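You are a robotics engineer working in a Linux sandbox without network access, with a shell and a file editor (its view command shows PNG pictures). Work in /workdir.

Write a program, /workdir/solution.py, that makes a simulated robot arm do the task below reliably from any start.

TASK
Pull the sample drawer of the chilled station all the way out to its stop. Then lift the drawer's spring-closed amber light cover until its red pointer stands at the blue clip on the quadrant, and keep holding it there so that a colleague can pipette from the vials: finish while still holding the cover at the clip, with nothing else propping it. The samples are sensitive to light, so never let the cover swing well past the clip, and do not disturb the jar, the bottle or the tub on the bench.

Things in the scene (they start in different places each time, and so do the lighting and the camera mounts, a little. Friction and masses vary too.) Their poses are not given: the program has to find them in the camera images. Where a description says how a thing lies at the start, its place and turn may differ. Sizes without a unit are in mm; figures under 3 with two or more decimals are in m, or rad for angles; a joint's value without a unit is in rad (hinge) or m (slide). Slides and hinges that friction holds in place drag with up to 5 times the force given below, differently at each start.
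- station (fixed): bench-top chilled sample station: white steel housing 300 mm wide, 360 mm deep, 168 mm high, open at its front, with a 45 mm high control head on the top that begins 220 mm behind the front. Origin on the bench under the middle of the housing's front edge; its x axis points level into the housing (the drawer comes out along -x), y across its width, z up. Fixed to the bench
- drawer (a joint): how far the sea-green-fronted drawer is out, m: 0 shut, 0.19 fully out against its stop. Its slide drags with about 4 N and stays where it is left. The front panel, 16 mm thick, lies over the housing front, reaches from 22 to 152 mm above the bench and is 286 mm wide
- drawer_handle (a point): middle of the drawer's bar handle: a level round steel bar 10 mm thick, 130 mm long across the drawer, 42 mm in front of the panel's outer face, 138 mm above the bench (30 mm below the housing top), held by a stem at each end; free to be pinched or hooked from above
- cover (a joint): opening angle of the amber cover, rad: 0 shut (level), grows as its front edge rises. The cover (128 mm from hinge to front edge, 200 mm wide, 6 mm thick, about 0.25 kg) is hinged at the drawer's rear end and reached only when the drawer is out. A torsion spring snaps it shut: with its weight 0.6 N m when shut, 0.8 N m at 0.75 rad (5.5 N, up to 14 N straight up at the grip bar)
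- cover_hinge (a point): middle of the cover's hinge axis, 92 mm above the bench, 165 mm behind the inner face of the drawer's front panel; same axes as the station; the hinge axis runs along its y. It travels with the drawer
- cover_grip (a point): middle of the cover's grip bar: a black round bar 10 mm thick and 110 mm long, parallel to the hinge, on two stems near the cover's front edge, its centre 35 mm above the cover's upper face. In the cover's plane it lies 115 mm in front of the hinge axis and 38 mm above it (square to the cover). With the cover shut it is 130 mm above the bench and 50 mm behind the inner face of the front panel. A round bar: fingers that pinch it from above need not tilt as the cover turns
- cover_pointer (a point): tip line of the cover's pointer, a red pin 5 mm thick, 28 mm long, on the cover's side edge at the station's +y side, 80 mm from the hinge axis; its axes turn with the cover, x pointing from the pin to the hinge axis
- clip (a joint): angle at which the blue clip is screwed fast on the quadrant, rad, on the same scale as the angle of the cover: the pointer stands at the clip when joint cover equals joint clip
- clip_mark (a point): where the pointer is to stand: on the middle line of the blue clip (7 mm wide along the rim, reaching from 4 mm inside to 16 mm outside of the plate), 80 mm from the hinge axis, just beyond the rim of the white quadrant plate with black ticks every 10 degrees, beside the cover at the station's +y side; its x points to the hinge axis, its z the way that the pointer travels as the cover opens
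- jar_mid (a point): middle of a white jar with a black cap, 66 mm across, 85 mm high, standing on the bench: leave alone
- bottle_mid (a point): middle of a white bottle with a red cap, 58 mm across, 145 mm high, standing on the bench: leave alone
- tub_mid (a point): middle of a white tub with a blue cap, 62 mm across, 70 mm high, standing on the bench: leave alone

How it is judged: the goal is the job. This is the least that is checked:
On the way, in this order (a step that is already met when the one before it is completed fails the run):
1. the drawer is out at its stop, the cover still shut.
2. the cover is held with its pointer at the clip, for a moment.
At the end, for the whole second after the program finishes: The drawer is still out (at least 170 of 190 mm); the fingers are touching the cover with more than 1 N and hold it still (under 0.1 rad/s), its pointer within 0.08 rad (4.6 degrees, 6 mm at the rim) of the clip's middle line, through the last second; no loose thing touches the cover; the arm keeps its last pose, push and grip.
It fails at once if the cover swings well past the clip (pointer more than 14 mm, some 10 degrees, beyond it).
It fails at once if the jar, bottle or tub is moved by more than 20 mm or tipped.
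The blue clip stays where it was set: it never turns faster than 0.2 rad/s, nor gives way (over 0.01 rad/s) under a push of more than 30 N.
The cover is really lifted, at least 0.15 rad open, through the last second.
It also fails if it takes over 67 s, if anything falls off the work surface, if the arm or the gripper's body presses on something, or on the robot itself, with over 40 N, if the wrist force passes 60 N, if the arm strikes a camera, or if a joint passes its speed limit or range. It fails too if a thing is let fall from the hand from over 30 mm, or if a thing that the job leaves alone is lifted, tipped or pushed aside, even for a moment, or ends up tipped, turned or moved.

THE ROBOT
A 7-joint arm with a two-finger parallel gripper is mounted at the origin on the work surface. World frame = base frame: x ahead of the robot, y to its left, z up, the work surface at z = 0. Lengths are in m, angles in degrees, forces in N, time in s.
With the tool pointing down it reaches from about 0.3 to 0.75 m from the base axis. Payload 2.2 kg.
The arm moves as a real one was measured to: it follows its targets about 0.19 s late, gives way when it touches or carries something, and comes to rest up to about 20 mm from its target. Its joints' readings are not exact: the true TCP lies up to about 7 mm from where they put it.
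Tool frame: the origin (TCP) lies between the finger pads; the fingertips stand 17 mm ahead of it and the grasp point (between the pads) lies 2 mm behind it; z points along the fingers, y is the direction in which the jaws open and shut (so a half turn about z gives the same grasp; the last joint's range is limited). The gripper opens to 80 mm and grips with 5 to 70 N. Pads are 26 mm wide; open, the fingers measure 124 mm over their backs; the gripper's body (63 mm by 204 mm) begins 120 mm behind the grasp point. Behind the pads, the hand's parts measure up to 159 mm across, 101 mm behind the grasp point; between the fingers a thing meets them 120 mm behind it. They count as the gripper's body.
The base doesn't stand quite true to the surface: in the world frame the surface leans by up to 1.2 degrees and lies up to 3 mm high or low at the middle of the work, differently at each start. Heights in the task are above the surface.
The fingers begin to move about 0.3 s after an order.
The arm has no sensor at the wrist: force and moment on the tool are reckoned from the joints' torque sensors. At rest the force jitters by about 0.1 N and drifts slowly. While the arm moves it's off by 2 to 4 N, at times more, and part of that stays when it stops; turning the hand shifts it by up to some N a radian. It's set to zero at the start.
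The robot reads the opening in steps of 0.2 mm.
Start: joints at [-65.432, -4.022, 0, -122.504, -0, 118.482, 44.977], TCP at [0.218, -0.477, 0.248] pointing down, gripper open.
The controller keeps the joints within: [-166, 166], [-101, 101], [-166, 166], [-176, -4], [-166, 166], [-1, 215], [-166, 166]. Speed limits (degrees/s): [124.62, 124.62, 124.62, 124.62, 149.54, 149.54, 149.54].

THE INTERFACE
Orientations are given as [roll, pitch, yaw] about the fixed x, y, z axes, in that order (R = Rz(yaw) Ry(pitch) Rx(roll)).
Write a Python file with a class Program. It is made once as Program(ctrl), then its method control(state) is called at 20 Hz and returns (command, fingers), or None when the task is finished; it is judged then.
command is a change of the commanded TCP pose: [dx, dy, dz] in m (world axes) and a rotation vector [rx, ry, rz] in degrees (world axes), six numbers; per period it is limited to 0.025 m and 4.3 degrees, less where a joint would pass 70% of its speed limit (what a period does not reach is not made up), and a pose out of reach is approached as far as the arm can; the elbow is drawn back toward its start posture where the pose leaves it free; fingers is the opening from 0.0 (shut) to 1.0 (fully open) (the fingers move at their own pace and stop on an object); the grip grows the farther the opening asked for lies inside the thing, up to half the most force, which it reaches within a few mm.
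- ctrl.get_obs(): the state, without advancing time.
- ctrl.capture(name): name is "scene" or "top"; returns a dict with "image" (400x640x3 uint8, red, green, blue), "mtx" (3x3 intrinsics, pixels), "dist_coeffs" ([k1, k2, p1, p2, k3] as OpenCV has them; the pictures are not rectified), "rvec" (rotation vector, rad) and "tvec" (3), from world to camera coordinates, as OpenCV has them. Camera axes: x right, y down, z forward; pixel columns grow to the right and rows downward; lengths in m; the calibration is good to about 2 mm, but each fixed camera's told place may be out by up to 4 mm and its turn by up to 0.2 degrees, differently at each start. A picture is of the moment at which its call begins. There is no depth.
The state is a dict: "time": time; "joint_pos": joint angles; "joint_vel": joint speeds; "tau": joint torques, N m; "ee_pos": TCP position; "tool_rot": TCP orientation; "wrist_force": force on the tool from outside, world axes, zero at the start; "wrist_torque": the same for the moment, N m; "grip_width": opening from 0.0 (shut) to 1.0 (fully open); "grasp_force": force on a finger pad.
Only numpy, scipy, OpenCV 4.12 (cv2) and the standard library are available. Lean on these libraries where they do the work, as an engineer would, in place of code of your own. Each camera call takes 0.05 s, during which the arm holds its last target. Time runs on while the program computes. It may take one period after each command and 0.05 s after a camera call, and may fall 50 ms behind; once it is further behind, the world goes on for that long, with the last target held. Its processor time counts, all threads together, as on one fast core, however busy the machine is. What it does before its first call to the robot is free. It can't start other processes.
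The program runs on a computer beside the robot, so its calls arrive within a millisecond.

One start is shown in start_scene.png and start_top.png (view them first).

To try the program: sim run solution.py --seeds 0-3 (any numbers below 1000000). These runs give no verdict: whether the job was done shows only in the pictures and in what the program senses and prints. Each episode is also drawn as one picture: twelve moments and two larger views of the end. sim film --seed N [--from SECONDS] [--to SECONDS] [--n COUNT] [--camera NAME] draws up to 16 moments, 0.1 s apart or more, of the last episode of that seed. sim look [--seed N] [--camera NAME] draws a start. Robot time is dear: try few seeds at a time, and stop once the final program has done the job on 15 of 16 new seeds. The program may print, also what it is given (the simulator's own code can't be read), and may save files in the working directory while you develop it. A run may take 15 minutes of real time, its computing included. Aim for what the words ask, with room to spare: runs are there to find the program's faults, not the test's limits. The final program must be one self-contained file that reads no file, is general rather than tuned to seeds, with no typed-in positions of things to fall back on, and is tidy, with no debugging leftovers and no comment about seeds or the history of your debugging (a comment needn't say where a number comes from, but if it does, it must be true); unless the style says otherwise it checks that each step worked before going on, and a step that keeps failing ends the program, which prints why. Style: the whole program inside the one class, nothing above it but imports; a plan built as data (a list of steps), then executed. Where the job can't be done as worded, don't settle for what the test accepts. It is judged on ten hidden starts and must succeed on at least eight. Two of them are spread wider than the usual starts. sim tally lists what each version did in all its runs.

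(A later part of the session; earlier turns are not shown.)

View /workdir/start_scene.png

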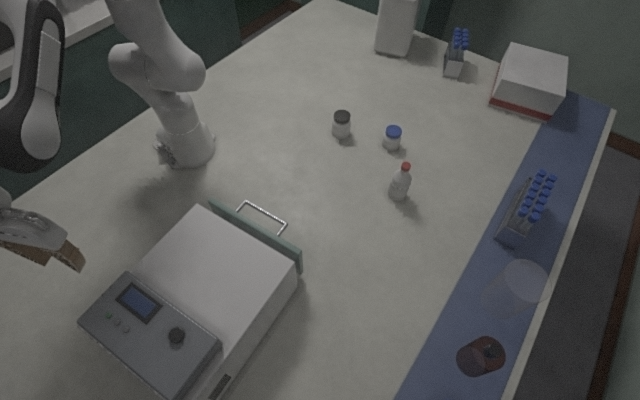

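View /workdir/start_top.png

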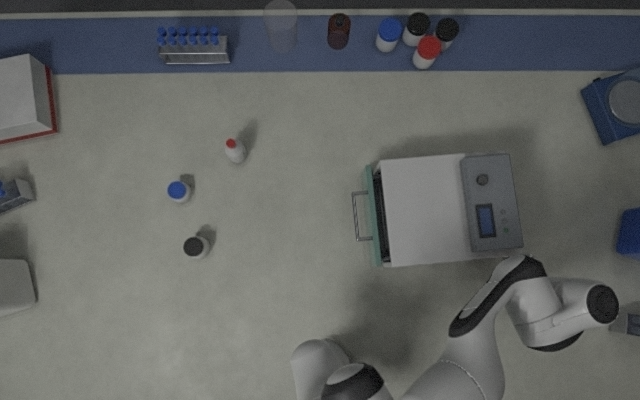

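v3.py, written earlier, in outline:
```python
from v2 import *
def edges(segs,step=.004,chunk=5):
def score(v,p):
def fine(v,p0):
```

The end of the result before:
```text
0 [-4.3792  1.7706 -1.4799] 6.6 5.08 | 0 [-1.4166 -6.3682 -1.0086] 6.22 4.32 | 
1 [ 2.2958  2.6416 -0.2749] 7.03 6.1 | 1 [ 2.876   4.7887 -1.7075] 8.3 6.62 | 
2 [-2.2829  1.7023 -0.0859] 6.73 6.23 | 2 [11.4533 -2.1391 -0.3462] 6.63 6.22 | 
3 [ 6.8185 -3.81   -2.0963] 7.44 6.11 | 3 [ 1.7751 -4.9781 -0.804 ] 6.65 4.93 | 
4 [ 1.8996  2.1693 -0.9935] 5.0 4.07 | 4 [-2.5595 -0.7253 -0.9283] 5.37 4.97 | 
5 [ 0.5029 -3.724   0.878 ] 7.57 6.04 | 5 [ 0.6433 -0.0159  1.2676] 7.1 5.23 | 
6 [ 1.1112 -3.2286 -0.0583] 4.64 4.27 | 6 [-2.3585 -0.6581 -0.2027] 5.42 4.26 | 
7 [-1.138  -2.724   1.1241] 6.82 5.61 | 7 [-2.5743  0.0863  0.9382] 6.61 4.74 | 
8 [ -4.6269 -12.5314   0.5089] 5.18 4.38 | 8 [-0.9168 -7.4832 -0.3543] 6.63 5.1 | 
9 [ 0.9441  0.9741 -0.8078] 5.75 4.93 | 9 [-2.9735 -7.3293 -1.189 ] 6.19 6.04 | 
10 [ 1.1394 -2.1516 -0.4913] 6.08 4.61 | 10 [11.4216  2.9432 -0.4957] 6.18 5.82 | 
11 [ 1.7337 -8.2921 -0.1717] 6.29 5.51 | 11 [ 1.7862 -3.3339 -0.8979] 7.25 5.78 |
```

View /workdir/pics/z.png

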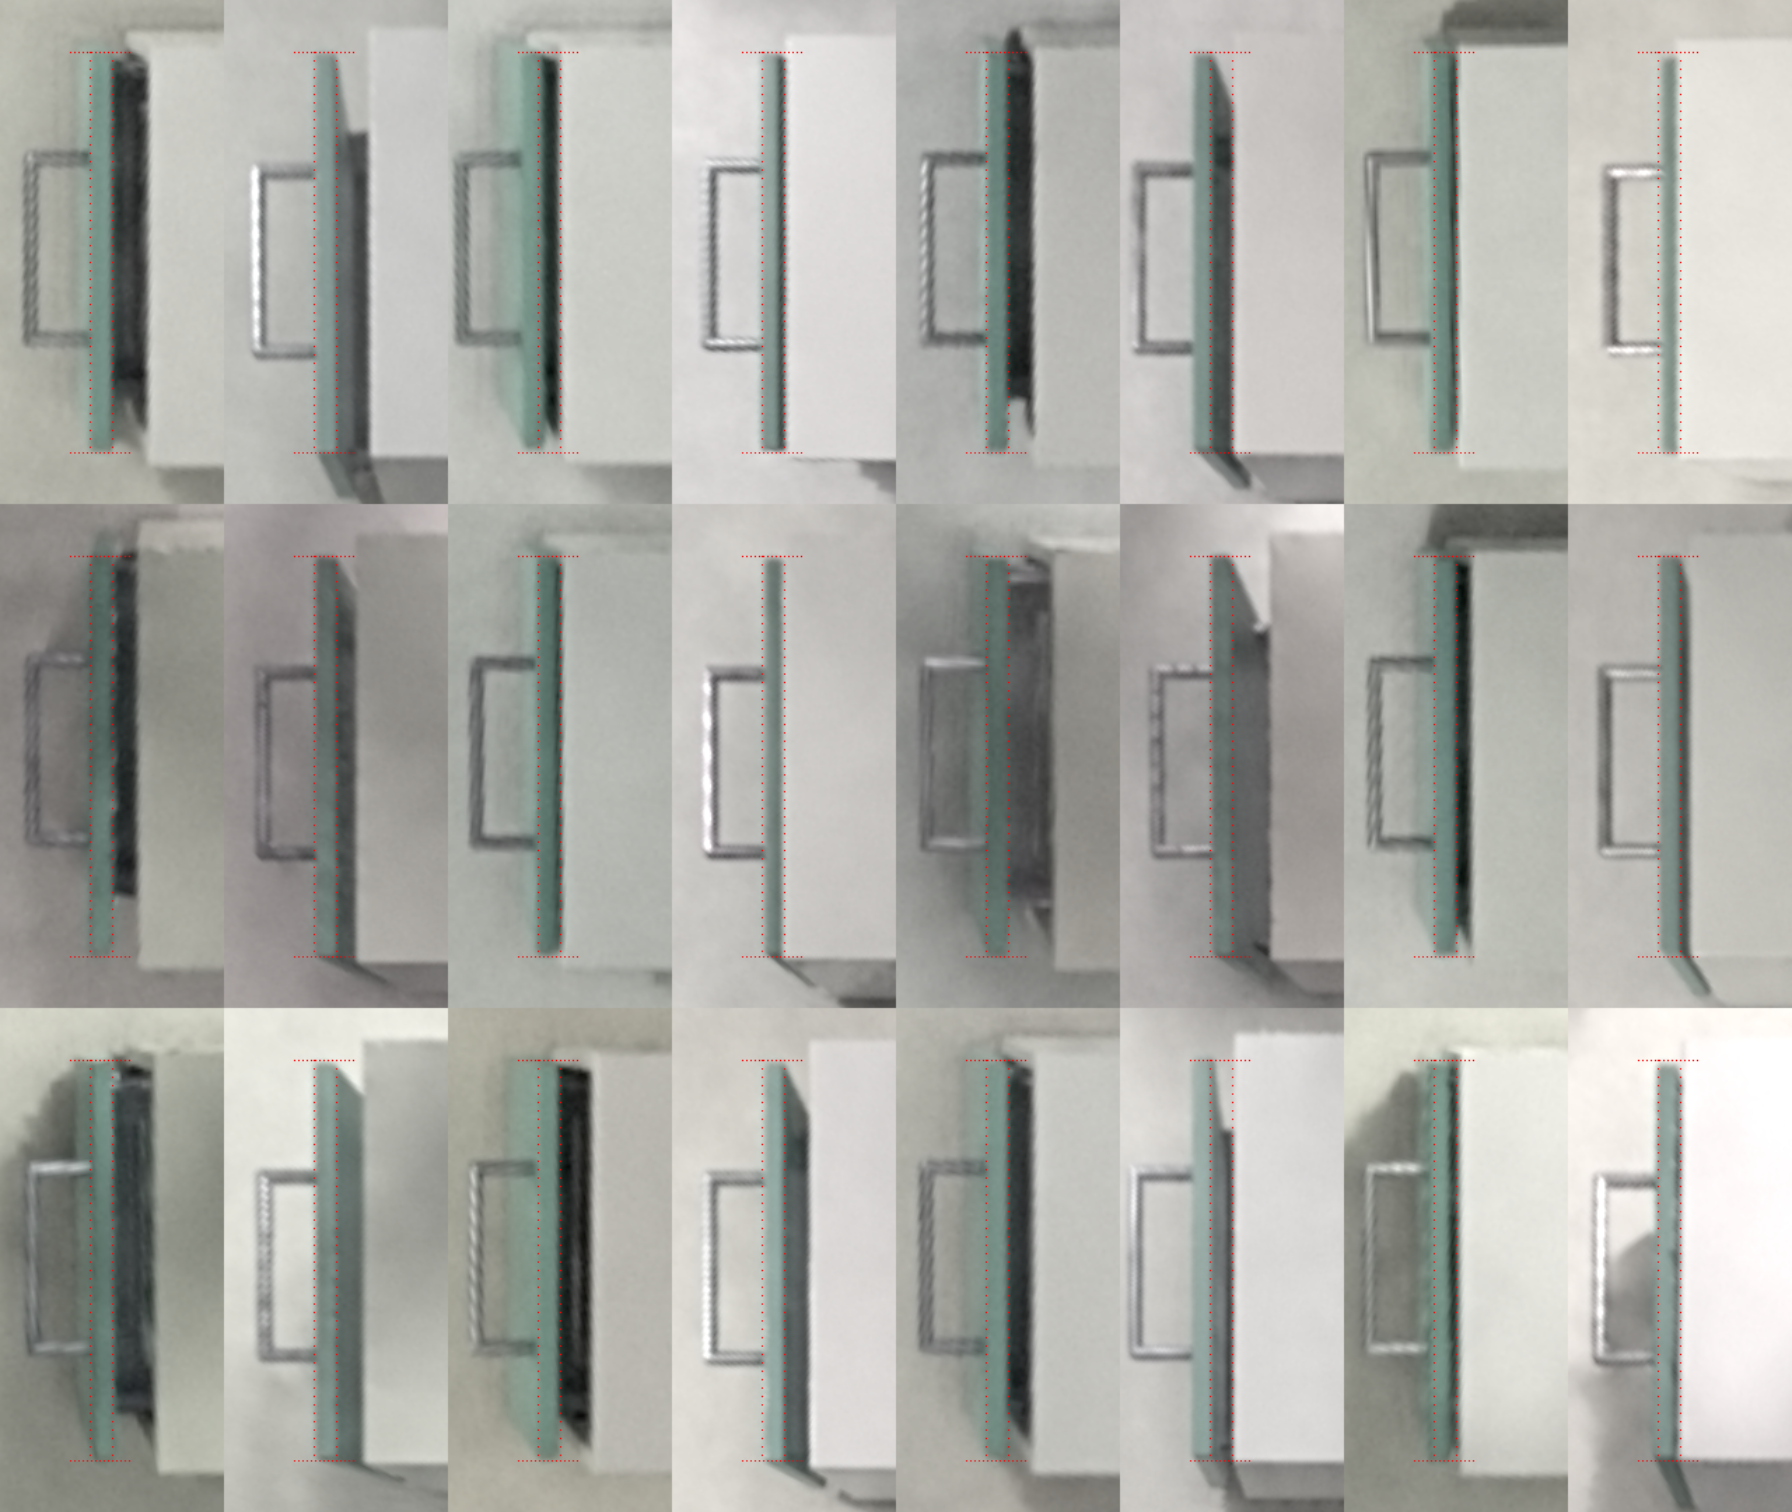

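```bash
cd /workdir; python3 - <<'E'
s=open('v3.py').read()
a=s.index('seg=[');b=s.index('def fine')
s=s[:a]+'''
def strips(v,p,P,T,off):
    uv=proj(v,world(p,P,0)); t=proj(v,world(p,P+.001*T,0))-uv
    n=t[:,::-1]*[1,-1]/np.linalg.norm(t,axis=1,keepdims=True)
    s=samp(v['image'],uv+np.array(off)[:,None,None]*n)
    return s.reshape(len(off),-1,5,3).mean(2)
H=edges([((-.058,-.055,.138),(-.058,.055,.138))]+[((-.05,y,.138),(-.028,y,.138)) for y in (-.065,.065)]*2)
c=[(0,-.143,.152),(0,.143,.152),(-.016,.143,.152),(-.016,-.143,.152)]
E=edges([(c[0],c[1]),(c[2],c[3])]+[(c[1],c[2]),(c[3],c[0])]*2)
def score(v,p):
    s=strips(v,p,*H,[-3,3,-1.3,-.65,0,.65,1.3]).mean(-1)
    ridge=np.abs(s[2:]-s[:2].mean(0)).mean(0)-.5*abs(s[0]-s[1])
    s=strips(v,p,*E,[.7,-.7])
    d=s[0]-s[1]
    e=np.r_[d[:14,1]*.5,-d[14:,0]]
    return np.sqrt(np.maximum(ridge,0)+3).mean()*1.5+np.sqrt(np.maximum(e,0)+3).mean()
'''+s[b:]
open('v3.py','w').write(s)
E
python3 v3.py
cat > e1.py <<'E'
import sys; sys.path.insert(0,'/workdir')
from v3 import *
class Program:
    def __init__(s,ctrl):
        s.c=ctrl; s.st=ctrl.get_obs(); s.g=s.run(); s.f=1.; s.log=[]; s.D={}
        s.cmd=np.array(s.st['ee_pos']); s.rc=Rot.from_euler('xyz',s.st['tool_rot'],degrees=True)
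        s.ref=s.cmd.copy(); s.rr=s.rc; s.bias=np.zeros(3); s.rb=np.zeros(3); s.tag=''
    def control(s,st):
        s.st=st
        s.log.append((s.tag,st['time'],s.ref.copy(),s.cmd.copy(),dict(st)))
        try: next(s.g)
        except StopIteration:
            s.D['log']=s.log; pickle.dump(s.D,open('data/e1_%d.pkl'%(abs(s.p[1])*1000),'wb')); return None
        d=np.clip(s.ref+s.bias-s.cmd,-.014,.014); s.cmd=s.cmd+d
        r=(Rot.from_rotvec(s.rb)*s.rr*s.rc.inv()).as_rotvec(); s.rc=Rot.from_rotvec(r)*s.rc
        return np.r_[d,np.degrees(r)],s.f
    def move(s,p,r,T):
        p0,r0=s.ref,s.rr; w=(r*r0.inv()).as_rotvec()
        for u in np.linspace(0,1,int(T*20)+1)[1:]:
            u=u*u*(3-2*u); s.ref=p0+(p-p0)*u; s.rr=Rot.from_rotvec(w*u)*r0; yield
    def wait(s,T):
        for _ in range(int(T*20)): yield
    def settle(s,T):
        yield from s.wait(.4)
        for _ in range(int(T*20)):
            s.bias+=.12*(s.ref-s.st['ee_pos']); s.rb+=.1*(s.rr*Rot.from_euler('xyz',s.st['tool_rot'],degrees=True).inv()).as_rotvec(); yield
    def snap(s,k,n=4):
        s.D[k]={c:[s.c.capture(c) for _ in range(n)] for c in ('top','scene')}
        return [view(s.D[k][c]) for c in ('top','scene')]
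    def run(s):
        V=s.snap('start');b,g=coarse(V);yaw=b[2]-np.pi
        p0=np.array([b[1][0]+.008*np.cos(yaw),b[1][1]+.008*np.sin(yaw),0,yaw,0,0,0])
        s.p=p=np.mean([fine(v,p0)[0] for v in V],0);print(p); s.D['p']=p
        R=Rot.from_euler('xyz',[np.pi,0,p[3]+np.pi/2]); W=lambda *q:world(p,q,0)
        home=s.ref+[0,0,.09]; rh=s.rr
        s.tag='up';yield from s.move(home,s.rr,.8)
        s.f=.36
        s.tag='over';yield from s.move(W(-.058,0,.26),R,3)
        s.tag='hover';yield from s.move(W(-.058,0,.185),R,1)
        s.tag='settle';yield from s.settle(1.5)
        s.snap('hover',2)
        s.tag='down';yield from s.move(W(-.058,0,.138),R,1.2)
        s.tag='settle';yield from s.settle(1.)
        s.f=0;s.tag='close';yield from s.wait(1)
        s.snap('grip',2)
        s.tag='pull';ax=frame(p)[:,0];f0=s.st['wrist_force'].copy()
        for i in range(110):
            s.ref=s.ref-ax*.0025;yield
            if (s.st['wrist_force']-f0)@ax>32:break
        s.tag='hold';yield from s.wait(.5)
        s.tag='relax';yield from s.move(s.ref+ax*((s.st['ee_pos']-s.ref)@ax),R,.6);yield from s.wait(.4)
        s.f=.36;s.tag='open';yield from s.wait(.8)
        s.tag='up';yield from s.move(s.ref+[0,0,.17],R,1.2)
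        s.tag='away';yield from s.move(np.array([.3,-.3,.33]),R,2.2);yield from s.wait(.5)
        s.snap('open',8)
E
sim run e1.py --seeds 0-1; ls data pics
```

```text
0 [-4.3285  1.2505 -1.2073] 12.28 5.71 | 0 [-1.9656 -6.2059 -1.6196] 12.17 5.09 | 
1 [-8.8465  1.9754 -0.8596] 12.52 7.66 | 1 [ 1.6277  8.1319 -1.8654] 13.24 7.89 | 
2 [-1.6762  1.7655 -0.2682] 12.89 7.52 | 2 [-1.6257 -3.3722 -0.4885] 13.43 7.24 | 
3 [ 3.6726 -3.778  -2.3091] 11.64 7.84 | 3 [ 3.0975 -4.3212 -1.0068] 12.66 6.93 | 
4 [ 1.8268  0.2641 -0.0275] 8.41 5.63 | 4 [-1.979  -0.0813 -0.7968] 10.1 6.38 | 
5 [-0.471  -3.653   0.9529] 12.92 7.52 | 5 [ 1.9893 -0.0715  1.9127] 13.16 6.98 | 
6 [ 1.6648 -4.9302 -0.2499] 8.03 4.97 | 6 [-1.7669  0.5191 -0.8574] 10.93 5.01 | 
7 [-0.9941 -2.5518  1.1325] 13.2 7.45 | 7 [-2.4614 -3.0383  0.8672] 12.53 6.98 | 
8 [ -3.4396 -13.2364   0.154 ] 8.56 5.36 | 8 [-1.2893 -7.8897 -0.7328] 13.81 6.45 | 
9 [ 1.6234  0.5618 -0.8607] 9.81 5.82 | 9 [-1.6156 -5.9847 -0.0706] 12.49 7.42 | 
10 [ 1.1684 -2.1201  0.0042] 11.54 7.27 | 10 [-1.8238  2.9105  0.1705] 11.49 7.04 | 
11 [11.47   -8.5837 -0.4245] 9.1 8.01 | 11 [-5.8214 -1.0234  4.3952] 10.44 7.55 | 
seed 0: ran (24.82 s, 0.33 s of it while the program computed)
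  peaks (forces smoothed over 0.04 s; joint_speed as a share of its limit): {'wrist_N': 34.3, 'joint_speed': 0.21}
  printed:
    [ 0.4644 -0.1843  0.     -1.8593  0.      0.      0.    ]
seed 1: ran (25.05 s, 0.35 s of it while the program computed)
  peaks (forces smoothed over 0.04 s; joint_speed as a share of its limit): {'wrist_N': 34.64, 'joint_speed': 0.22}
  printed:
    [ 0.5621 -0.127   0.     -1.3039  0.      0.      0.    ]
seed 0 drawn, picture: /workdir/pics/film_14_0.png
seed 1 drawn, picture: /workdir/pics/film_14_1.png
2 run
data:
e1_126.pkl
e1_184.pkl
s0.pkl
s1.pkl
s10.pkl
s11.pkl
s2.pkl
s3.pkl
s4.pkl
s5.pkl
s6.pkl
s7.pkl
s8.pkl
s9.pkl

pics:
all_scene.png
all_top.png
film_14_0.png
film_14_1.png
look_1.png
look_2.png
look_3.png
look_4.png
look_5.png
look_6.png
look_7.png
look_8.png
z.png
```

View /workdir/pics/film_14_0.png

```bash
cd /workdir; cat > a1.py <<'E'
from v3 import *
rows=[]
for f in ('184','126'):
    D=pickle.load(open(f'data/e1_{f}.pkl','rb'));p=D['p'];R=frame(p)
    r=[]
    for k,n,c in (('open','top',(-.09,0,.12)),('open','scene',(-.09,0,.12)),('grip','scene',(-.05,0,.2))):
        v=view(D[k][n]);u=proj(v,world(p,c,0))
        im=cv2.getRectSubPix(v['image'],(130,130),tuple(np.round(u)+.5))[...,::-1]
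        r.append(cv2.resize(np.clip(im*1.7,0,255).astype(np.uint8),None,fx=5,fy=5,interpolation=cv2.INTER_CUBIC))
    rows.append(np.hstack(r))
    if f=='184':
      for tag,t,ref,cmd,st in D['log'][::5]:
        print(tag,round(t,2),np.round((st['ee_pos']-p[:3])@R*1e3,1),'cmd-ee',np.round((cmd-st['ee_pos'])@R*1e3,1),'F',np.round(st['wrist_force']@R,1),np.round(st['tool_rot'],1),round(st['grip_width']*80,1),round(st['grasp_force'],1))
cv2.imwrite('pics/z.png',np.vstack(rows))
E
python3 a1.py
```

View /workdir/pics/z.png

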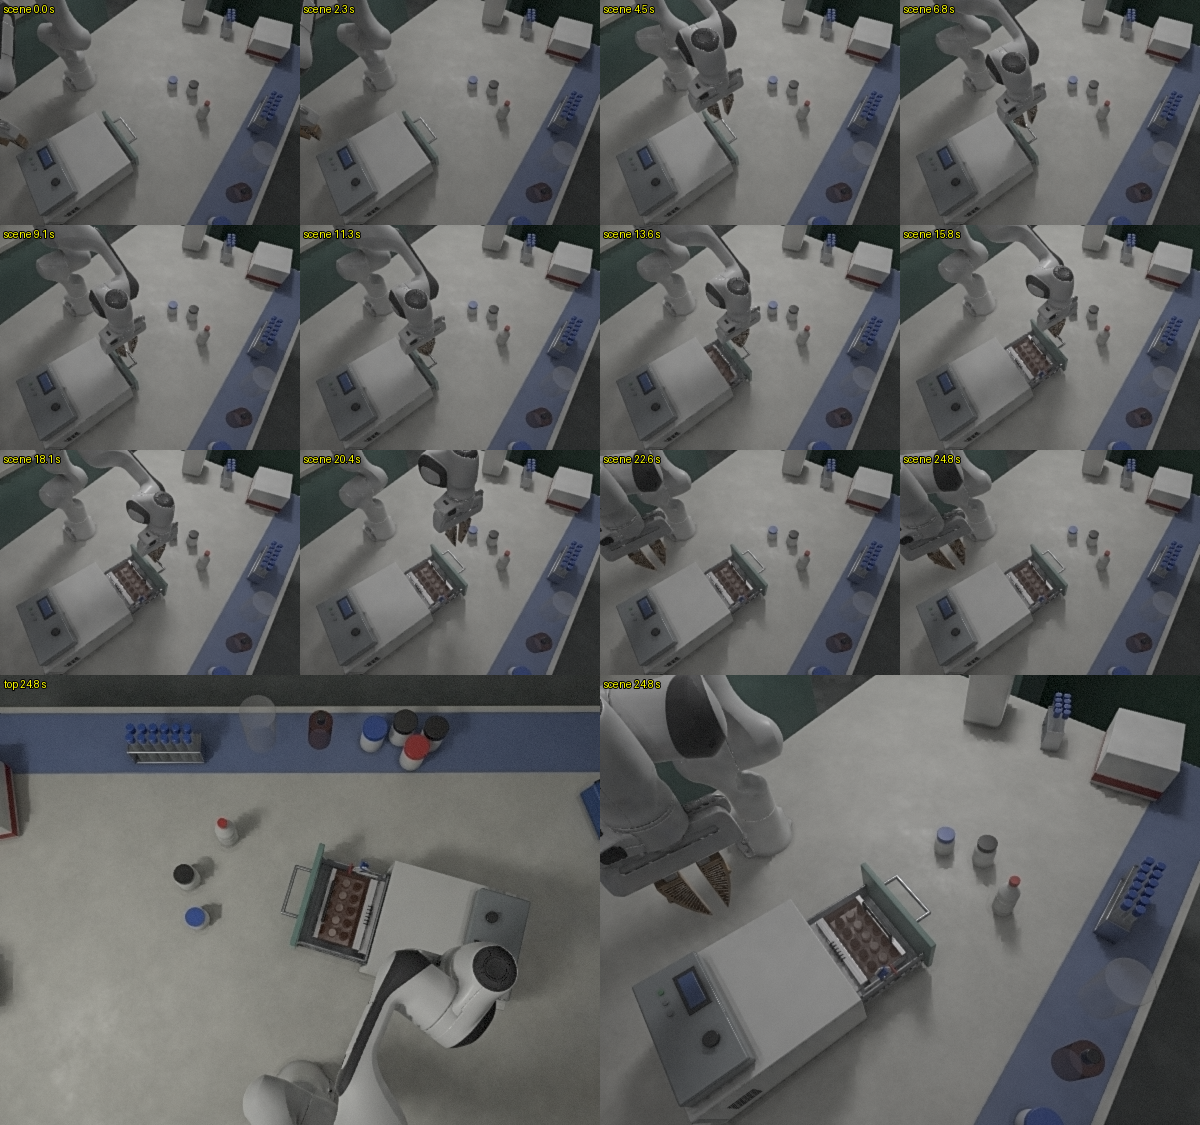

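```text
 0.0 [ 350.6 -153.   245.4] cmd-ee [0. 0. 0.] F [0. 0. 0.] [180.    0.3 -65.4] 79.9 0.0
up 0.97 [ 350.7 -152.9  245.5] cmd-ee [-0.1 -0.1 20.8] F [-0.2 -0.  -0.5] [180.    0.3 -65.4] 79.9 0.0
up 1.23 [ 353.9 -150.1  264. ] cmd-ee [-3.2 -2.8 43. ] F [ 0.1  0.6 -2.9] [180.   -0.2 -65.4] 79.9 0.0
up 1.48 [ 354.4 -149.7  307.5] cmd-ee [-3.8 -3.3 26.9] F [-0.2 -0.6 -1.8] [-180.    -0.6  -65.4] 79.9 0.0
over 1.73 [ 354.2 -149.8  330.2] cmd-ee [-8.8 -1.2  4.2] F [-0.9 -0.6 -2.1] [180.   -0.9 -65.4] 79.9 0.0
over 1.98 [ 349.1 -146.2  329.9] cmd-ee [-23.3   2.5   0.9] F [-0.1 -1.  -1. ] [180.   -0.6 -64.8] 69.2 0.0
over 2.23 [ 328.7 -134.2  325.3] cmd-ee [-34.4   2.4  -0.3] F [ 1.8 -2.6 -0.6] [179.9  -0.  -62.3] 44.5 0.0
over 2.48 [ 292.4 -122.3  320. ] cmd-ee [-38.7   5.6  -2.5] F [ 1.9 -1.4 -0.7] [179.5   0.8 -58.4] 29.1 0.0
over 2.73 [ 246.9 -107.7  313.7] cmd-ee [-40.1   8.6  -4.8] F [ 2.1 -2.3 -0.9] [179.5   1.3 -53.5] 28.7 0.0
over 2.98 [197.4 -89.7 304.8] cmd-ee [-40.9   9.4  -5.2] F [ 0.7 -2.2 -0.5] [179.6   1.3 -47.8] 28.7 0.0
over 3.23 [145.6 -71.2 295.3] cmd-ee [-39.9   9.9  -5.1] F [ 2.2 -2.5  1.3] [179.6   1.2 -41.7] 28.7 0.0
over 3.48 [ 94.5 -53.5 286. ] cmd-ee [-37.3  10.4  -4.8] F [ 1.6 -3.8  0.4] [179.6   1.  -35.6] 28.7 0.0
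over 3.73 [ 46.7 -39.6 279.9] cmd-ee [-33.1  12.8  -6.7] F [ 2.4 -3.3 -1.3] [179.4   0.6 -29.8] 28.7 0.0
over 3.98 [  5.6 -27.4 273. ] cmd-ee [-27.4  13.8  -6.3] F [ 2.2 -3.5 -0.3] [179.3   0.3 -24.5] 28.7 0.0
over 4.22 [-27.1 -18.6 263.1] cmd-ee [-19.4  14.3  -1. ] F [ 2.  -2.4 -0.2] [179.5   0.3 -20.5] 28.7 0.0
over 4.47 [-49.3 -11.4 258.7] cmd-ee [-8.3 11.3  1.3] F [ 2.4 -3.3 -0.3] [179.9   0.2 -17.9] 28.7 0.0
hover 4.72 [-58.9  -7.8 256.8] cmd-ee [ 0.9  7.8 -4.6] F [ 2.5 -4.4  0.2] [-179.9    0.3  -16.8] 28.7 0.0
hover 4.97 [-59.8  -3.7 249.2] cmd-ee [  1.8   3.7 -21.1] F [ 1.9 -4.7  0.4] [-179.5    0.1  -16.8] 28.7 0.0
hover 5.22 [-60.   -1.6 223.4] cmd-ee [  2.    1.6 -22.2] F [ 1.8 -3.4  2.1] [-179.2    0.3  -16.6] 28.7 0.0
hover 5.47 [-60.   -2.  196.4] cmd-ee [  2.    2.  -10.9] F [ 1.6 -3.4  0.8] [-179.1    0.5  -16.3] 28.7 0.0
settle 5.72 [-60.1  -2.3 184.8] cmd-ee [2.1 2.3 0.2] F [ 2.  -2.8  0.5] [-179.     0.6  -16.1] 28.7 0.0
settle 5.97 [-60.2  -1.9 184.8] cmd-ee [2.4 2.1 0.2] F [ 1.8 -3.2  0.5] [-179.     0.5  -16.1] 28.7 0.0
settle 6.22 [-59.3  -1.2 185.1] cmd-ee [ 2.7  2.4 -0. ] F [ 1.5 -3.1 -0.6] [-179.2    0.4  -15.9] 28.7 0.0
settle 6.47 [-58.2  -0.1 185.5] cmd-ee [ 2.1  1.8 -0.6] F [ 0.3 -3.7 -0.3] [-179.6    0.2  -16. ] 28.7 0.0
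settle 6.72 [-58.1   0.4 185.6] cmd-ee [ 2.1  1.3 -1. ] F [ 0.3 -3.6 -0.5] [-179.9    0.1  -16.3] 28.7 0.0
settle 6.97 [-58.    0.3 185.2] cmd-ee [ 2.   1.2 -0.8] F [ 0.2 -4.2 -0.3] [-180.     0.   -16.5] 28.7 0.0
settle 7.22 [-57.9   0.1 184.9] cmd-ee [ 1.9  1.2 -0.5] F [ 0.2 -4.2 -0.3] [180.    0.  -16.5] 28.7 0.0
down 7.67 [-58.    0.1 184.8] cmd-ee [ 2.   1.2 -0.6] F [ 0.2 -3.9 -0.4] [180.    0.  -16.5] 28.7 0.0
down 7.92 [-57.9  -0.  184. ] cmd-ee [ 1.9  1.3 -6.9] F [ 0.2 -3.2 -0.2] [180.   -0.1 -16.5] 28.7 0.0
down 8.18 [-57.7  -0.7 176.5] cmd-ee [  1.7   1.9 -12.6] F [ 0.8 -3.   1.1] [179.9  -0.2 -16.6] 28.7 0.0
down 8.43 [-57.6  -0.9 162. ] cmd-ee [  1.6   2.2 -12.4] F [ 1.8 -3.8  1.5] [179.9  -0.2 -16.6] 28.7 0.0
down 8.68 [-57.6  -1.  147.8] cmd-ee [ 1.5  2.2 -8.4] F [ 1.7 -3.5  0.9] [179.9  -0.1 -16.6] 28.7 0.0
settle 8.93 [-57.6  -0.9 139.2] cmd-ee [ 1.6  2.2 -1.7] F [ 1.2 -3.3  1.1] [179.9  -0.  -16.6] 28.7 0.0
settle 9.18 [-57.7  -0.7 138.1] cmd-ee [ 1.6  1.9 -0.7] F [ 2.1 -3.9  1.3] [179.9  -0.  -16.6] 28.7 0.0
settle 9.43 [-57.7  -0.7 138.1] cmd-ee [ 1.6  2.2 -0.7] F [ 2.1 -4.   1.2] [179.9  -0.  -16.6] 28.7 0.0
settle 9.68 [-57.8  -0.7 138.1] cmd-ee [ 1.5  2.6 -0.8] F [ 2.5 -4.   1.1] [179.9  -0.  -16.6] 28.7 0.0
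settle 9.93 [-57.9  -0.7 138.1] cmd-ee [ 1.4  3.  -0.9] F [ 2.4 -3.6  1.1] [179.9  -0.  -16.6] 28.7 0.0
settle 10.18 [-57.9  -0.6 138.1] cmd-ee [ 1.4  3.4 -1. ] F [ 2.5 -3.7  1.3] [179.9  -0.  -16.6] 28.7 0.0
close 10.43 [-57.9  -0.7 138.1] cmd-ee [ 1.4  3.5 -0.9] F [ 2.5 -3.7  1.2] [179.9  -0.  -16.6] 28.7 0.0
close 10.68 [-57.9  -0.6 138.1] cmd-ee [ 1.4  3.4 -1. ] F [ 2.4 -3.9  1.2] [179.9  -0.  -16.6] 18.0 0.0
close 10.93 [-55.8  -0.6 138.1] cmd-ee [-0.7  3.4 -0.9] F [ 1.4 -4.7  1.6] [179.7  -0.  -16.7] 6.7 35.0
close 11.18 [-55.8  -0.6 138.1] cmd-ee [-0.7  3.4 -0.9] F [ 1.9 -4.6  1.5] [179.7  -0.  -16.7] 6.7 35.0
pull 11.62 [-56.   -0.6 138.1] cmd-ee [-10.6   3.4  -0.9] F [ 4.5 -4.6  1.7] [179.7  -0.  -16.8] 6.7 35.0
pull 11.88 [-56.2  -0.6 138.1] cmd-ee [-22.8   3.4  -0.9] F [ 9.6 -3.6  0.9] [179.2  -0.1 -17. ] 6.7 34.9
pull 12.12 [-60.2  -0.6 138.1] cmd-ee [-31.3   3.4  -1. ] F [12.2 -2.3 -0.1] [178.8  -0.1 -17.1] 6.7 34.9
pull 12.38 [-72.2  -0.6 138.2] cmd-ee [-31.9   3.4  -1.1] F [11.6 -3.2  0.8] [178.8  -0.3 -17.1] 6.7 34.9
pull 12.62 [-84.1  -0.5 138.3] cmd-ee [-32.4   3.4  -1.2] F [11.6 -1.5 -0.4] [178.8  -0.4 -17.1] 6.7 34.9
pull 12.88 [-96.   -0.5 138.5] cmd-ee [-33.1   3.3  -1.3] F [12.  -1.6  0.7] [178.8  -0.5 -17.1] 6.7 34.9
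pull 13.12 [-108.4   -0.4  138.6] cmd-ee [-33.2   3.2  -1.4] F [12.1 -2.1  1.4] [178.8  -0.6 -17.1] 6.7 34.9
pull 13.38 [-120.8   -0.3  138.8] cmd-ee [-33.2   3.1  -1.6] F [12.6 -3.6  1.5] [178.8  -0.7 -17.1] 6.7 35.0
pull 13.62 [-133.2   -0.2  138.9] cmd-ee [-33.3   3.1  -1.7] F [13.  -3.   1.4] [178.9  -0.8 -17.1] 6.7 35.0
pull 13.88 [-145.6   -0.2  139. ] cmd-ee [-33.4   3.   -1.8] F [11.2 -4.2  3. ] [178.9  -0.9 -17.1] 6.7 35.0
pull 14.12 [-158.2   -0.1  139.1] cmd-ee [-33.3   3.   -2. ] F [11.5 -4.9  2.8] [178.9  -1.  -17.1] 6.7 35.0
pull 14.38 [-170.8   -0.1  139.3] cmd-ee [-33.2   2.9  -2.1] F [12.3 -4.8  3.3] [179.   -1.1 -17.1] 6.7 35.0
pull 14.62 [-183.2   -0.   139.4] cmd-ee [-33.3   2.9  -2.2] F [13.1 -4.5  2.6] [179.   -1.1 -17.1] 6.7 35.0
pull 14.88 [-195.6   -0.   139.6] cmd-ee [-33.4   2.8  -2.4] F [12.6 -3.9  3.3] [179.   -1.1 -17.1] 6.7 35.0
pull 15.12 [-207.9    0.   139.7] cmd-ee [-33.6   2.8  -2.6] F [12.5 -5.7  4.1] [178.9  -1.1 -17.1] 6.7 35.0
pull 15.38 [-220.3    0.1  139.9] cmd-ee [-33.7   2.8  -2.7] F [13.1 -4.5  3.2] [178.9  -1.  -17.1] 6.7 35.0
pull 15.62 [-223.5    0.1  139.9] cmd-ee [-43.    2.7  -2.7] F [18.5 -4.5  3.2] [178.2  -0.8 -17.1] 6.7 35.0
pull 15.88 [-223.7    0.1  139.9] cmd-ee [-55.3   2.7  -2.7] F [23.1 -5.2  4.7] [177.3  -0.5 -17.2] 6.7 35.0
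pull 16.12 [-224.     0.2  139.9] cmd-ee [-67.5   2.7  -2.8] F [26.9 -5.7  5. ] [176.4  -0.2 -17.3] 6.7 35.0
pull 16.38 [-224.2    0.2  139.9] cmd-ee [-79.8   2.6  -2.7] F [31.9 -6.7  6. ] [175.4   0.1 -17.5] 6.7 35.0
hold 16.62 [-224.4    0.2  139.9] cmd-ee [-87.1   2.6  -2.7] F [35.5 -6.6  6.2] [174.4   0.4 -17.6] 6.7 35.0
hold 16.88 [-224.4    0.2  139.9] cmd-ee [-87.1   2.6  -2.7] F [35.3 -6.8  6.2] [174.    0.6 -17.6] 6.7 35.0
relax 17.12 [-224.4    0.2  139.9] cmd-ee [-80.6   2.6  -2.7] F [35.2 -6.8  6.4] [173.9   0.6 -17.6] 6.7 35.0
relax 17.38 [-223.6    0.3  139.8] cmd-ee [-32.7   2.5  -2.6] F [22.5 -9.4  8.5] [174.    0.7 -17.8] 6.7 35.0
relax 17.62 [-222.6    0.1  139.7] cmd-ee [-0.3  2.7 -2.5] F [ 6.1 -8.4  3.6] [176.3   0.8 -18.1] 6.7 35.0
relax 17.88 [-222.6    0.1  139.7] cmd-ee [-0.3  2.7 -2.5] F [ 3.4 -8.   3.4] [177.6   0.3 -18. ] 6.7 35.0
open 18.12 [-222.6    0.1  139.7] cmd-ee [-0.3  2.7 -2.5] F [ 3.2 -7.8  3.9] [177.7   0.2 -17.9] 6.7 35.0
open 18.38 [-222.6    0.2  139.6] cmd-ee [-0.3  2.6 -2.5] F [ 2.9 -6.3  0.8] [177.7   0.2 -17.9] 8.9 1.7
open 18.62 [-222.5    1.5  137.5] cmd-ee [-0.4  1.3 -0.3] F [ 1.7 -4.1 -0.2] [178.   -0.3 -18. ] 27.9 0.0
up 18.88 [-222.5    1.6  137.3] cmd-ee [-0.4  1.2  0.7] F [ 1.8 -4.  -0. ] [178.   -0.4 -18. ] 28.7 0.0
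up 19.12 [-222.6    1.8  137.9] cmd-ee [-0.3  1.  25.9] F [ 1.6 -4.  -0.8] [178.   -0.4 -18. ] 28.7 0.0
up 19.38 [-223.8    6.4  161.3] cmd-ee [ 0.9 -3.6 50.3] F [ 1.9 -4.1 -4.7] [178.3  -1.2 -18. ] 28.7 0.0
up 19.62 [-223.5    8.   215.3] cmd-ee [ 0.6 -5.2 47.8] F [ 0.8 -3.1 -1.5] [178.4  -1.5 -18.1] 28.7 0.0
up 19.88 [-222.5    7.3  267.8] cmd-ee [-0.4 -4.4 32.1] F [ 1.1 -4.2 -2.3] [178.4  -1.8 -18.1] 28.7 0.0
away 20.12 [-222.3    7.2  298.3] cmd-ee [ 1.6 -5.2  9. ] F [ 0.5 -3.8 -0.9] [178.5  -2.  -18.2] 28.7 0.0
away 20.38 [-218.7    6.9  301.2] cmd-ee [ 21.7 -12.5   7.5] F [ 0.6 -3.1 -1.4] [178.4  -1.6 -18.1] 28.7 0.0
away 20.62 [-192.2    4.3  303.6] cmd-ee [ 39.  -24.3   7.6] F [-1.3 -2.2 -1.5] [178.4  -1.2 -18.1] 28.7 0.0
away 20.88 [-143.5   -9.3  308. ] cmd-ee [ 47.7 -29.4   6.5] F [-0.5 -3.2 -1. ] [178.9  -0.8 -18.3] 28.7 0.0
away 21.12 [-82.9 -29.2 313. ] cmd-ee [ 51.1 -30.4   5.2] F [-0.6 -3.2 -0.7] [179.4  -0.7 -18.5] 28.7 0.0
away 21.38 [-16.2 -51.4 317.2] cmd-ee [ 48.4 -29.    4.7] F [-0.4 -2.2 -0.1] [179.5  -0.8 -18.5] 28.7 0.0
away 21.62 [ 47.6 -73.5 320.9] cmd-ee [ 41.8 -25.6   4.3] F [ 0.6 -2.6 -1.2] [179.5  -1.  -18.5] 28.7 0.0
away 21.88 [101.8 -92.5 323.7] cmd-ee [ 31.5 -20.9   3.9] F [ 1.4 -3.1 -0. ] [179.6  -1.2 -18.5] 28.7 0.0
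away 22.12 [ 139.  -107.8  323.4] cmd-ee [ 18.  -13.4   5.6] F [ 0.3 -2.5 -1. ] [179.8  -1.3 -18.5] 28.7 0.0
away 22.38 [ 156.  -116.2  323.3] cmd-ee [ 3.2 -5.6  5.8] F [-0.6 -3.  -0.4] [179.7  -1.3 -18.4] 28.7 0.0
away 22.62 [ 159.  -117.8  324.8] cmd-ee [ 0.2 -4.1  4.3] F [-0.1 -2.4 -1.5] [179.2  -1.2 -18.2] 28.7 0.0
```

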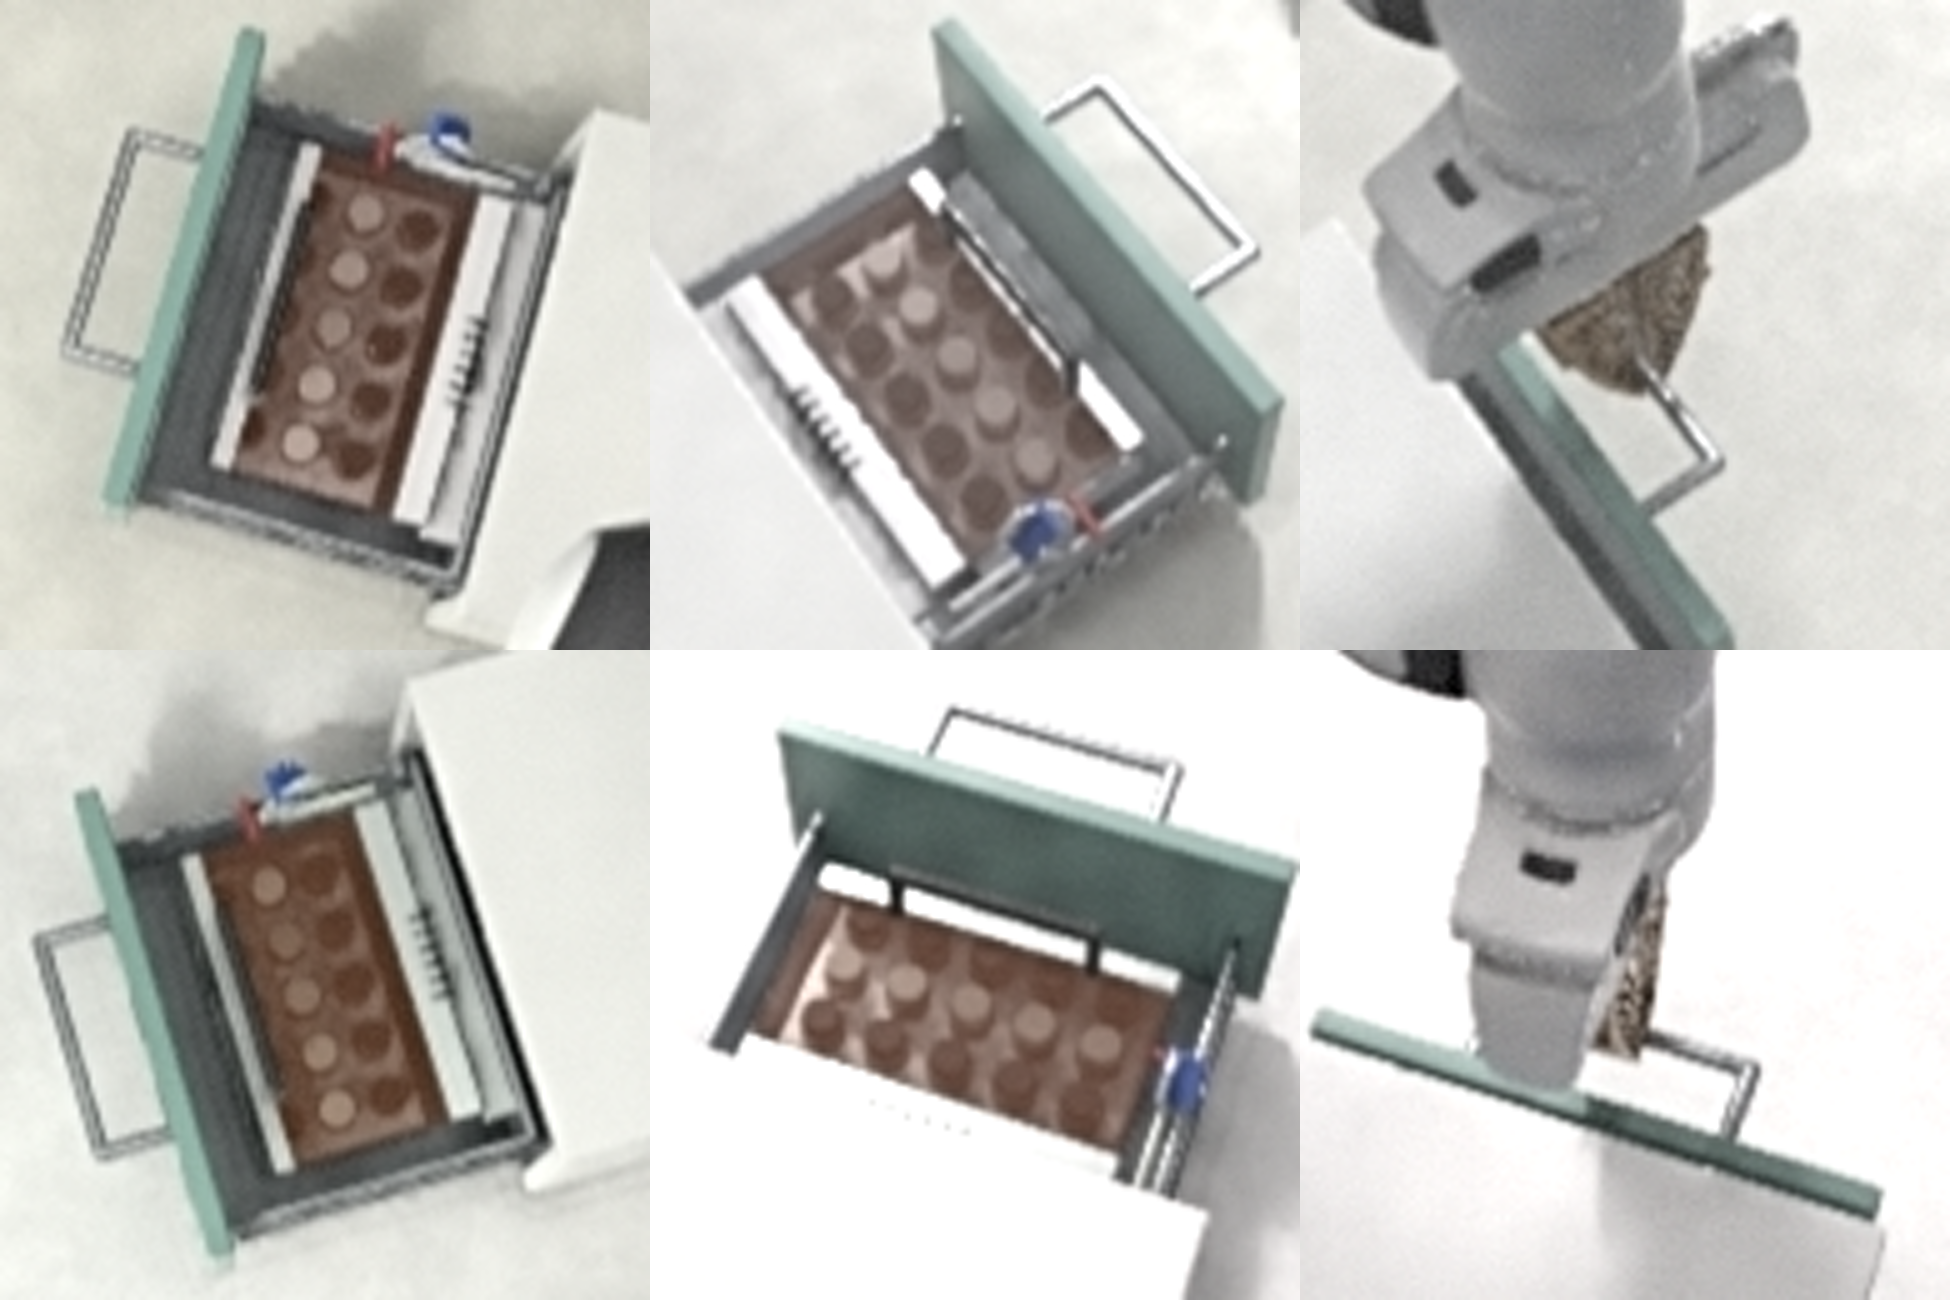

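```bash
cd /workdir; cat > a2.py <<'E'
from v3 import *
rows=[]
for f in ('184','126'):
    D=pickle.load(open(f'data/e1_{f}.pkl','rb'));p=D['p'].copy();R=frame(p)
    L=D['log'];a=[l[4]['ee_pos'] for l in L if l[0]=='close'][-1];b=[l[4]['ee_pos'] for l in L if l[0]=='relax'][-1]
    print('travel',(b-a)@R);p[:2]+=(b-a)[:2]
    r=[]
    for n in ('top','scene'):
        v=view(D['open'][n]);q,dq,s=fine(v,p);print(n,dq,s,(v['eye']-q[:3])@frame(q))
        u=np.round(proj(v,world(q,(.11,.115,.125),0))).astype(int)-20
        im=v['image'][u[1]:u[1]+40,u[0]:u[0]+40,::-1]
        for it in (cv2.INTER_NEAREST,cv2.INTER_LANCZOS4):
            z=cv2.resize(np.clip(im*1.5,0,255).astype(np.uint8),None,fx=12,fy=12,interpolation=it)
            if it==cv2.INTER_NEAREST:
              for th in np.arange(0,1.3,.3):
                w=(proj(v,world(q,[(.165-.08*np.cos(th),y,.092+.08*np.sin(th)) for y in (.1,.128)],0))-u+.5)*12
                cv2.line(z,tuple(w[0].astype(int)),tuple(w[1].astype(int)),(0,255,255))
            r.append(z)
    rows.append(np.hstack(r))
cv2.imwrite('pics/z.png',np.vstack(rows))
E
python3 a2.py; sim film --seed 0 --from 24 --to 24.5 --n 1 --camera foo
```

View /workdir/pics/z.png

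```text
travel [-0.1667  0.0007  0.0016]
top [-0.3446  4.02    0.0615] 12.30875015258789 [ 0.0506 -0.2297  1.4429]
scene [ 1.1984 -3.3864 -0.9668] 12.908622741699219 [0.2626 0.3708 0.9267]
travel [-0.1817  0.0004  0.0003]
top [-3.9579 -3.6277  0.2661] 13.861494064331055 [-0.0271 -0.2202  1.4665]
scene [ 5.7418 -2.0218 -1.3845] 15.226373672485352 [0.496  0.1697 0.8875]
refused: cameras: scene, top
```

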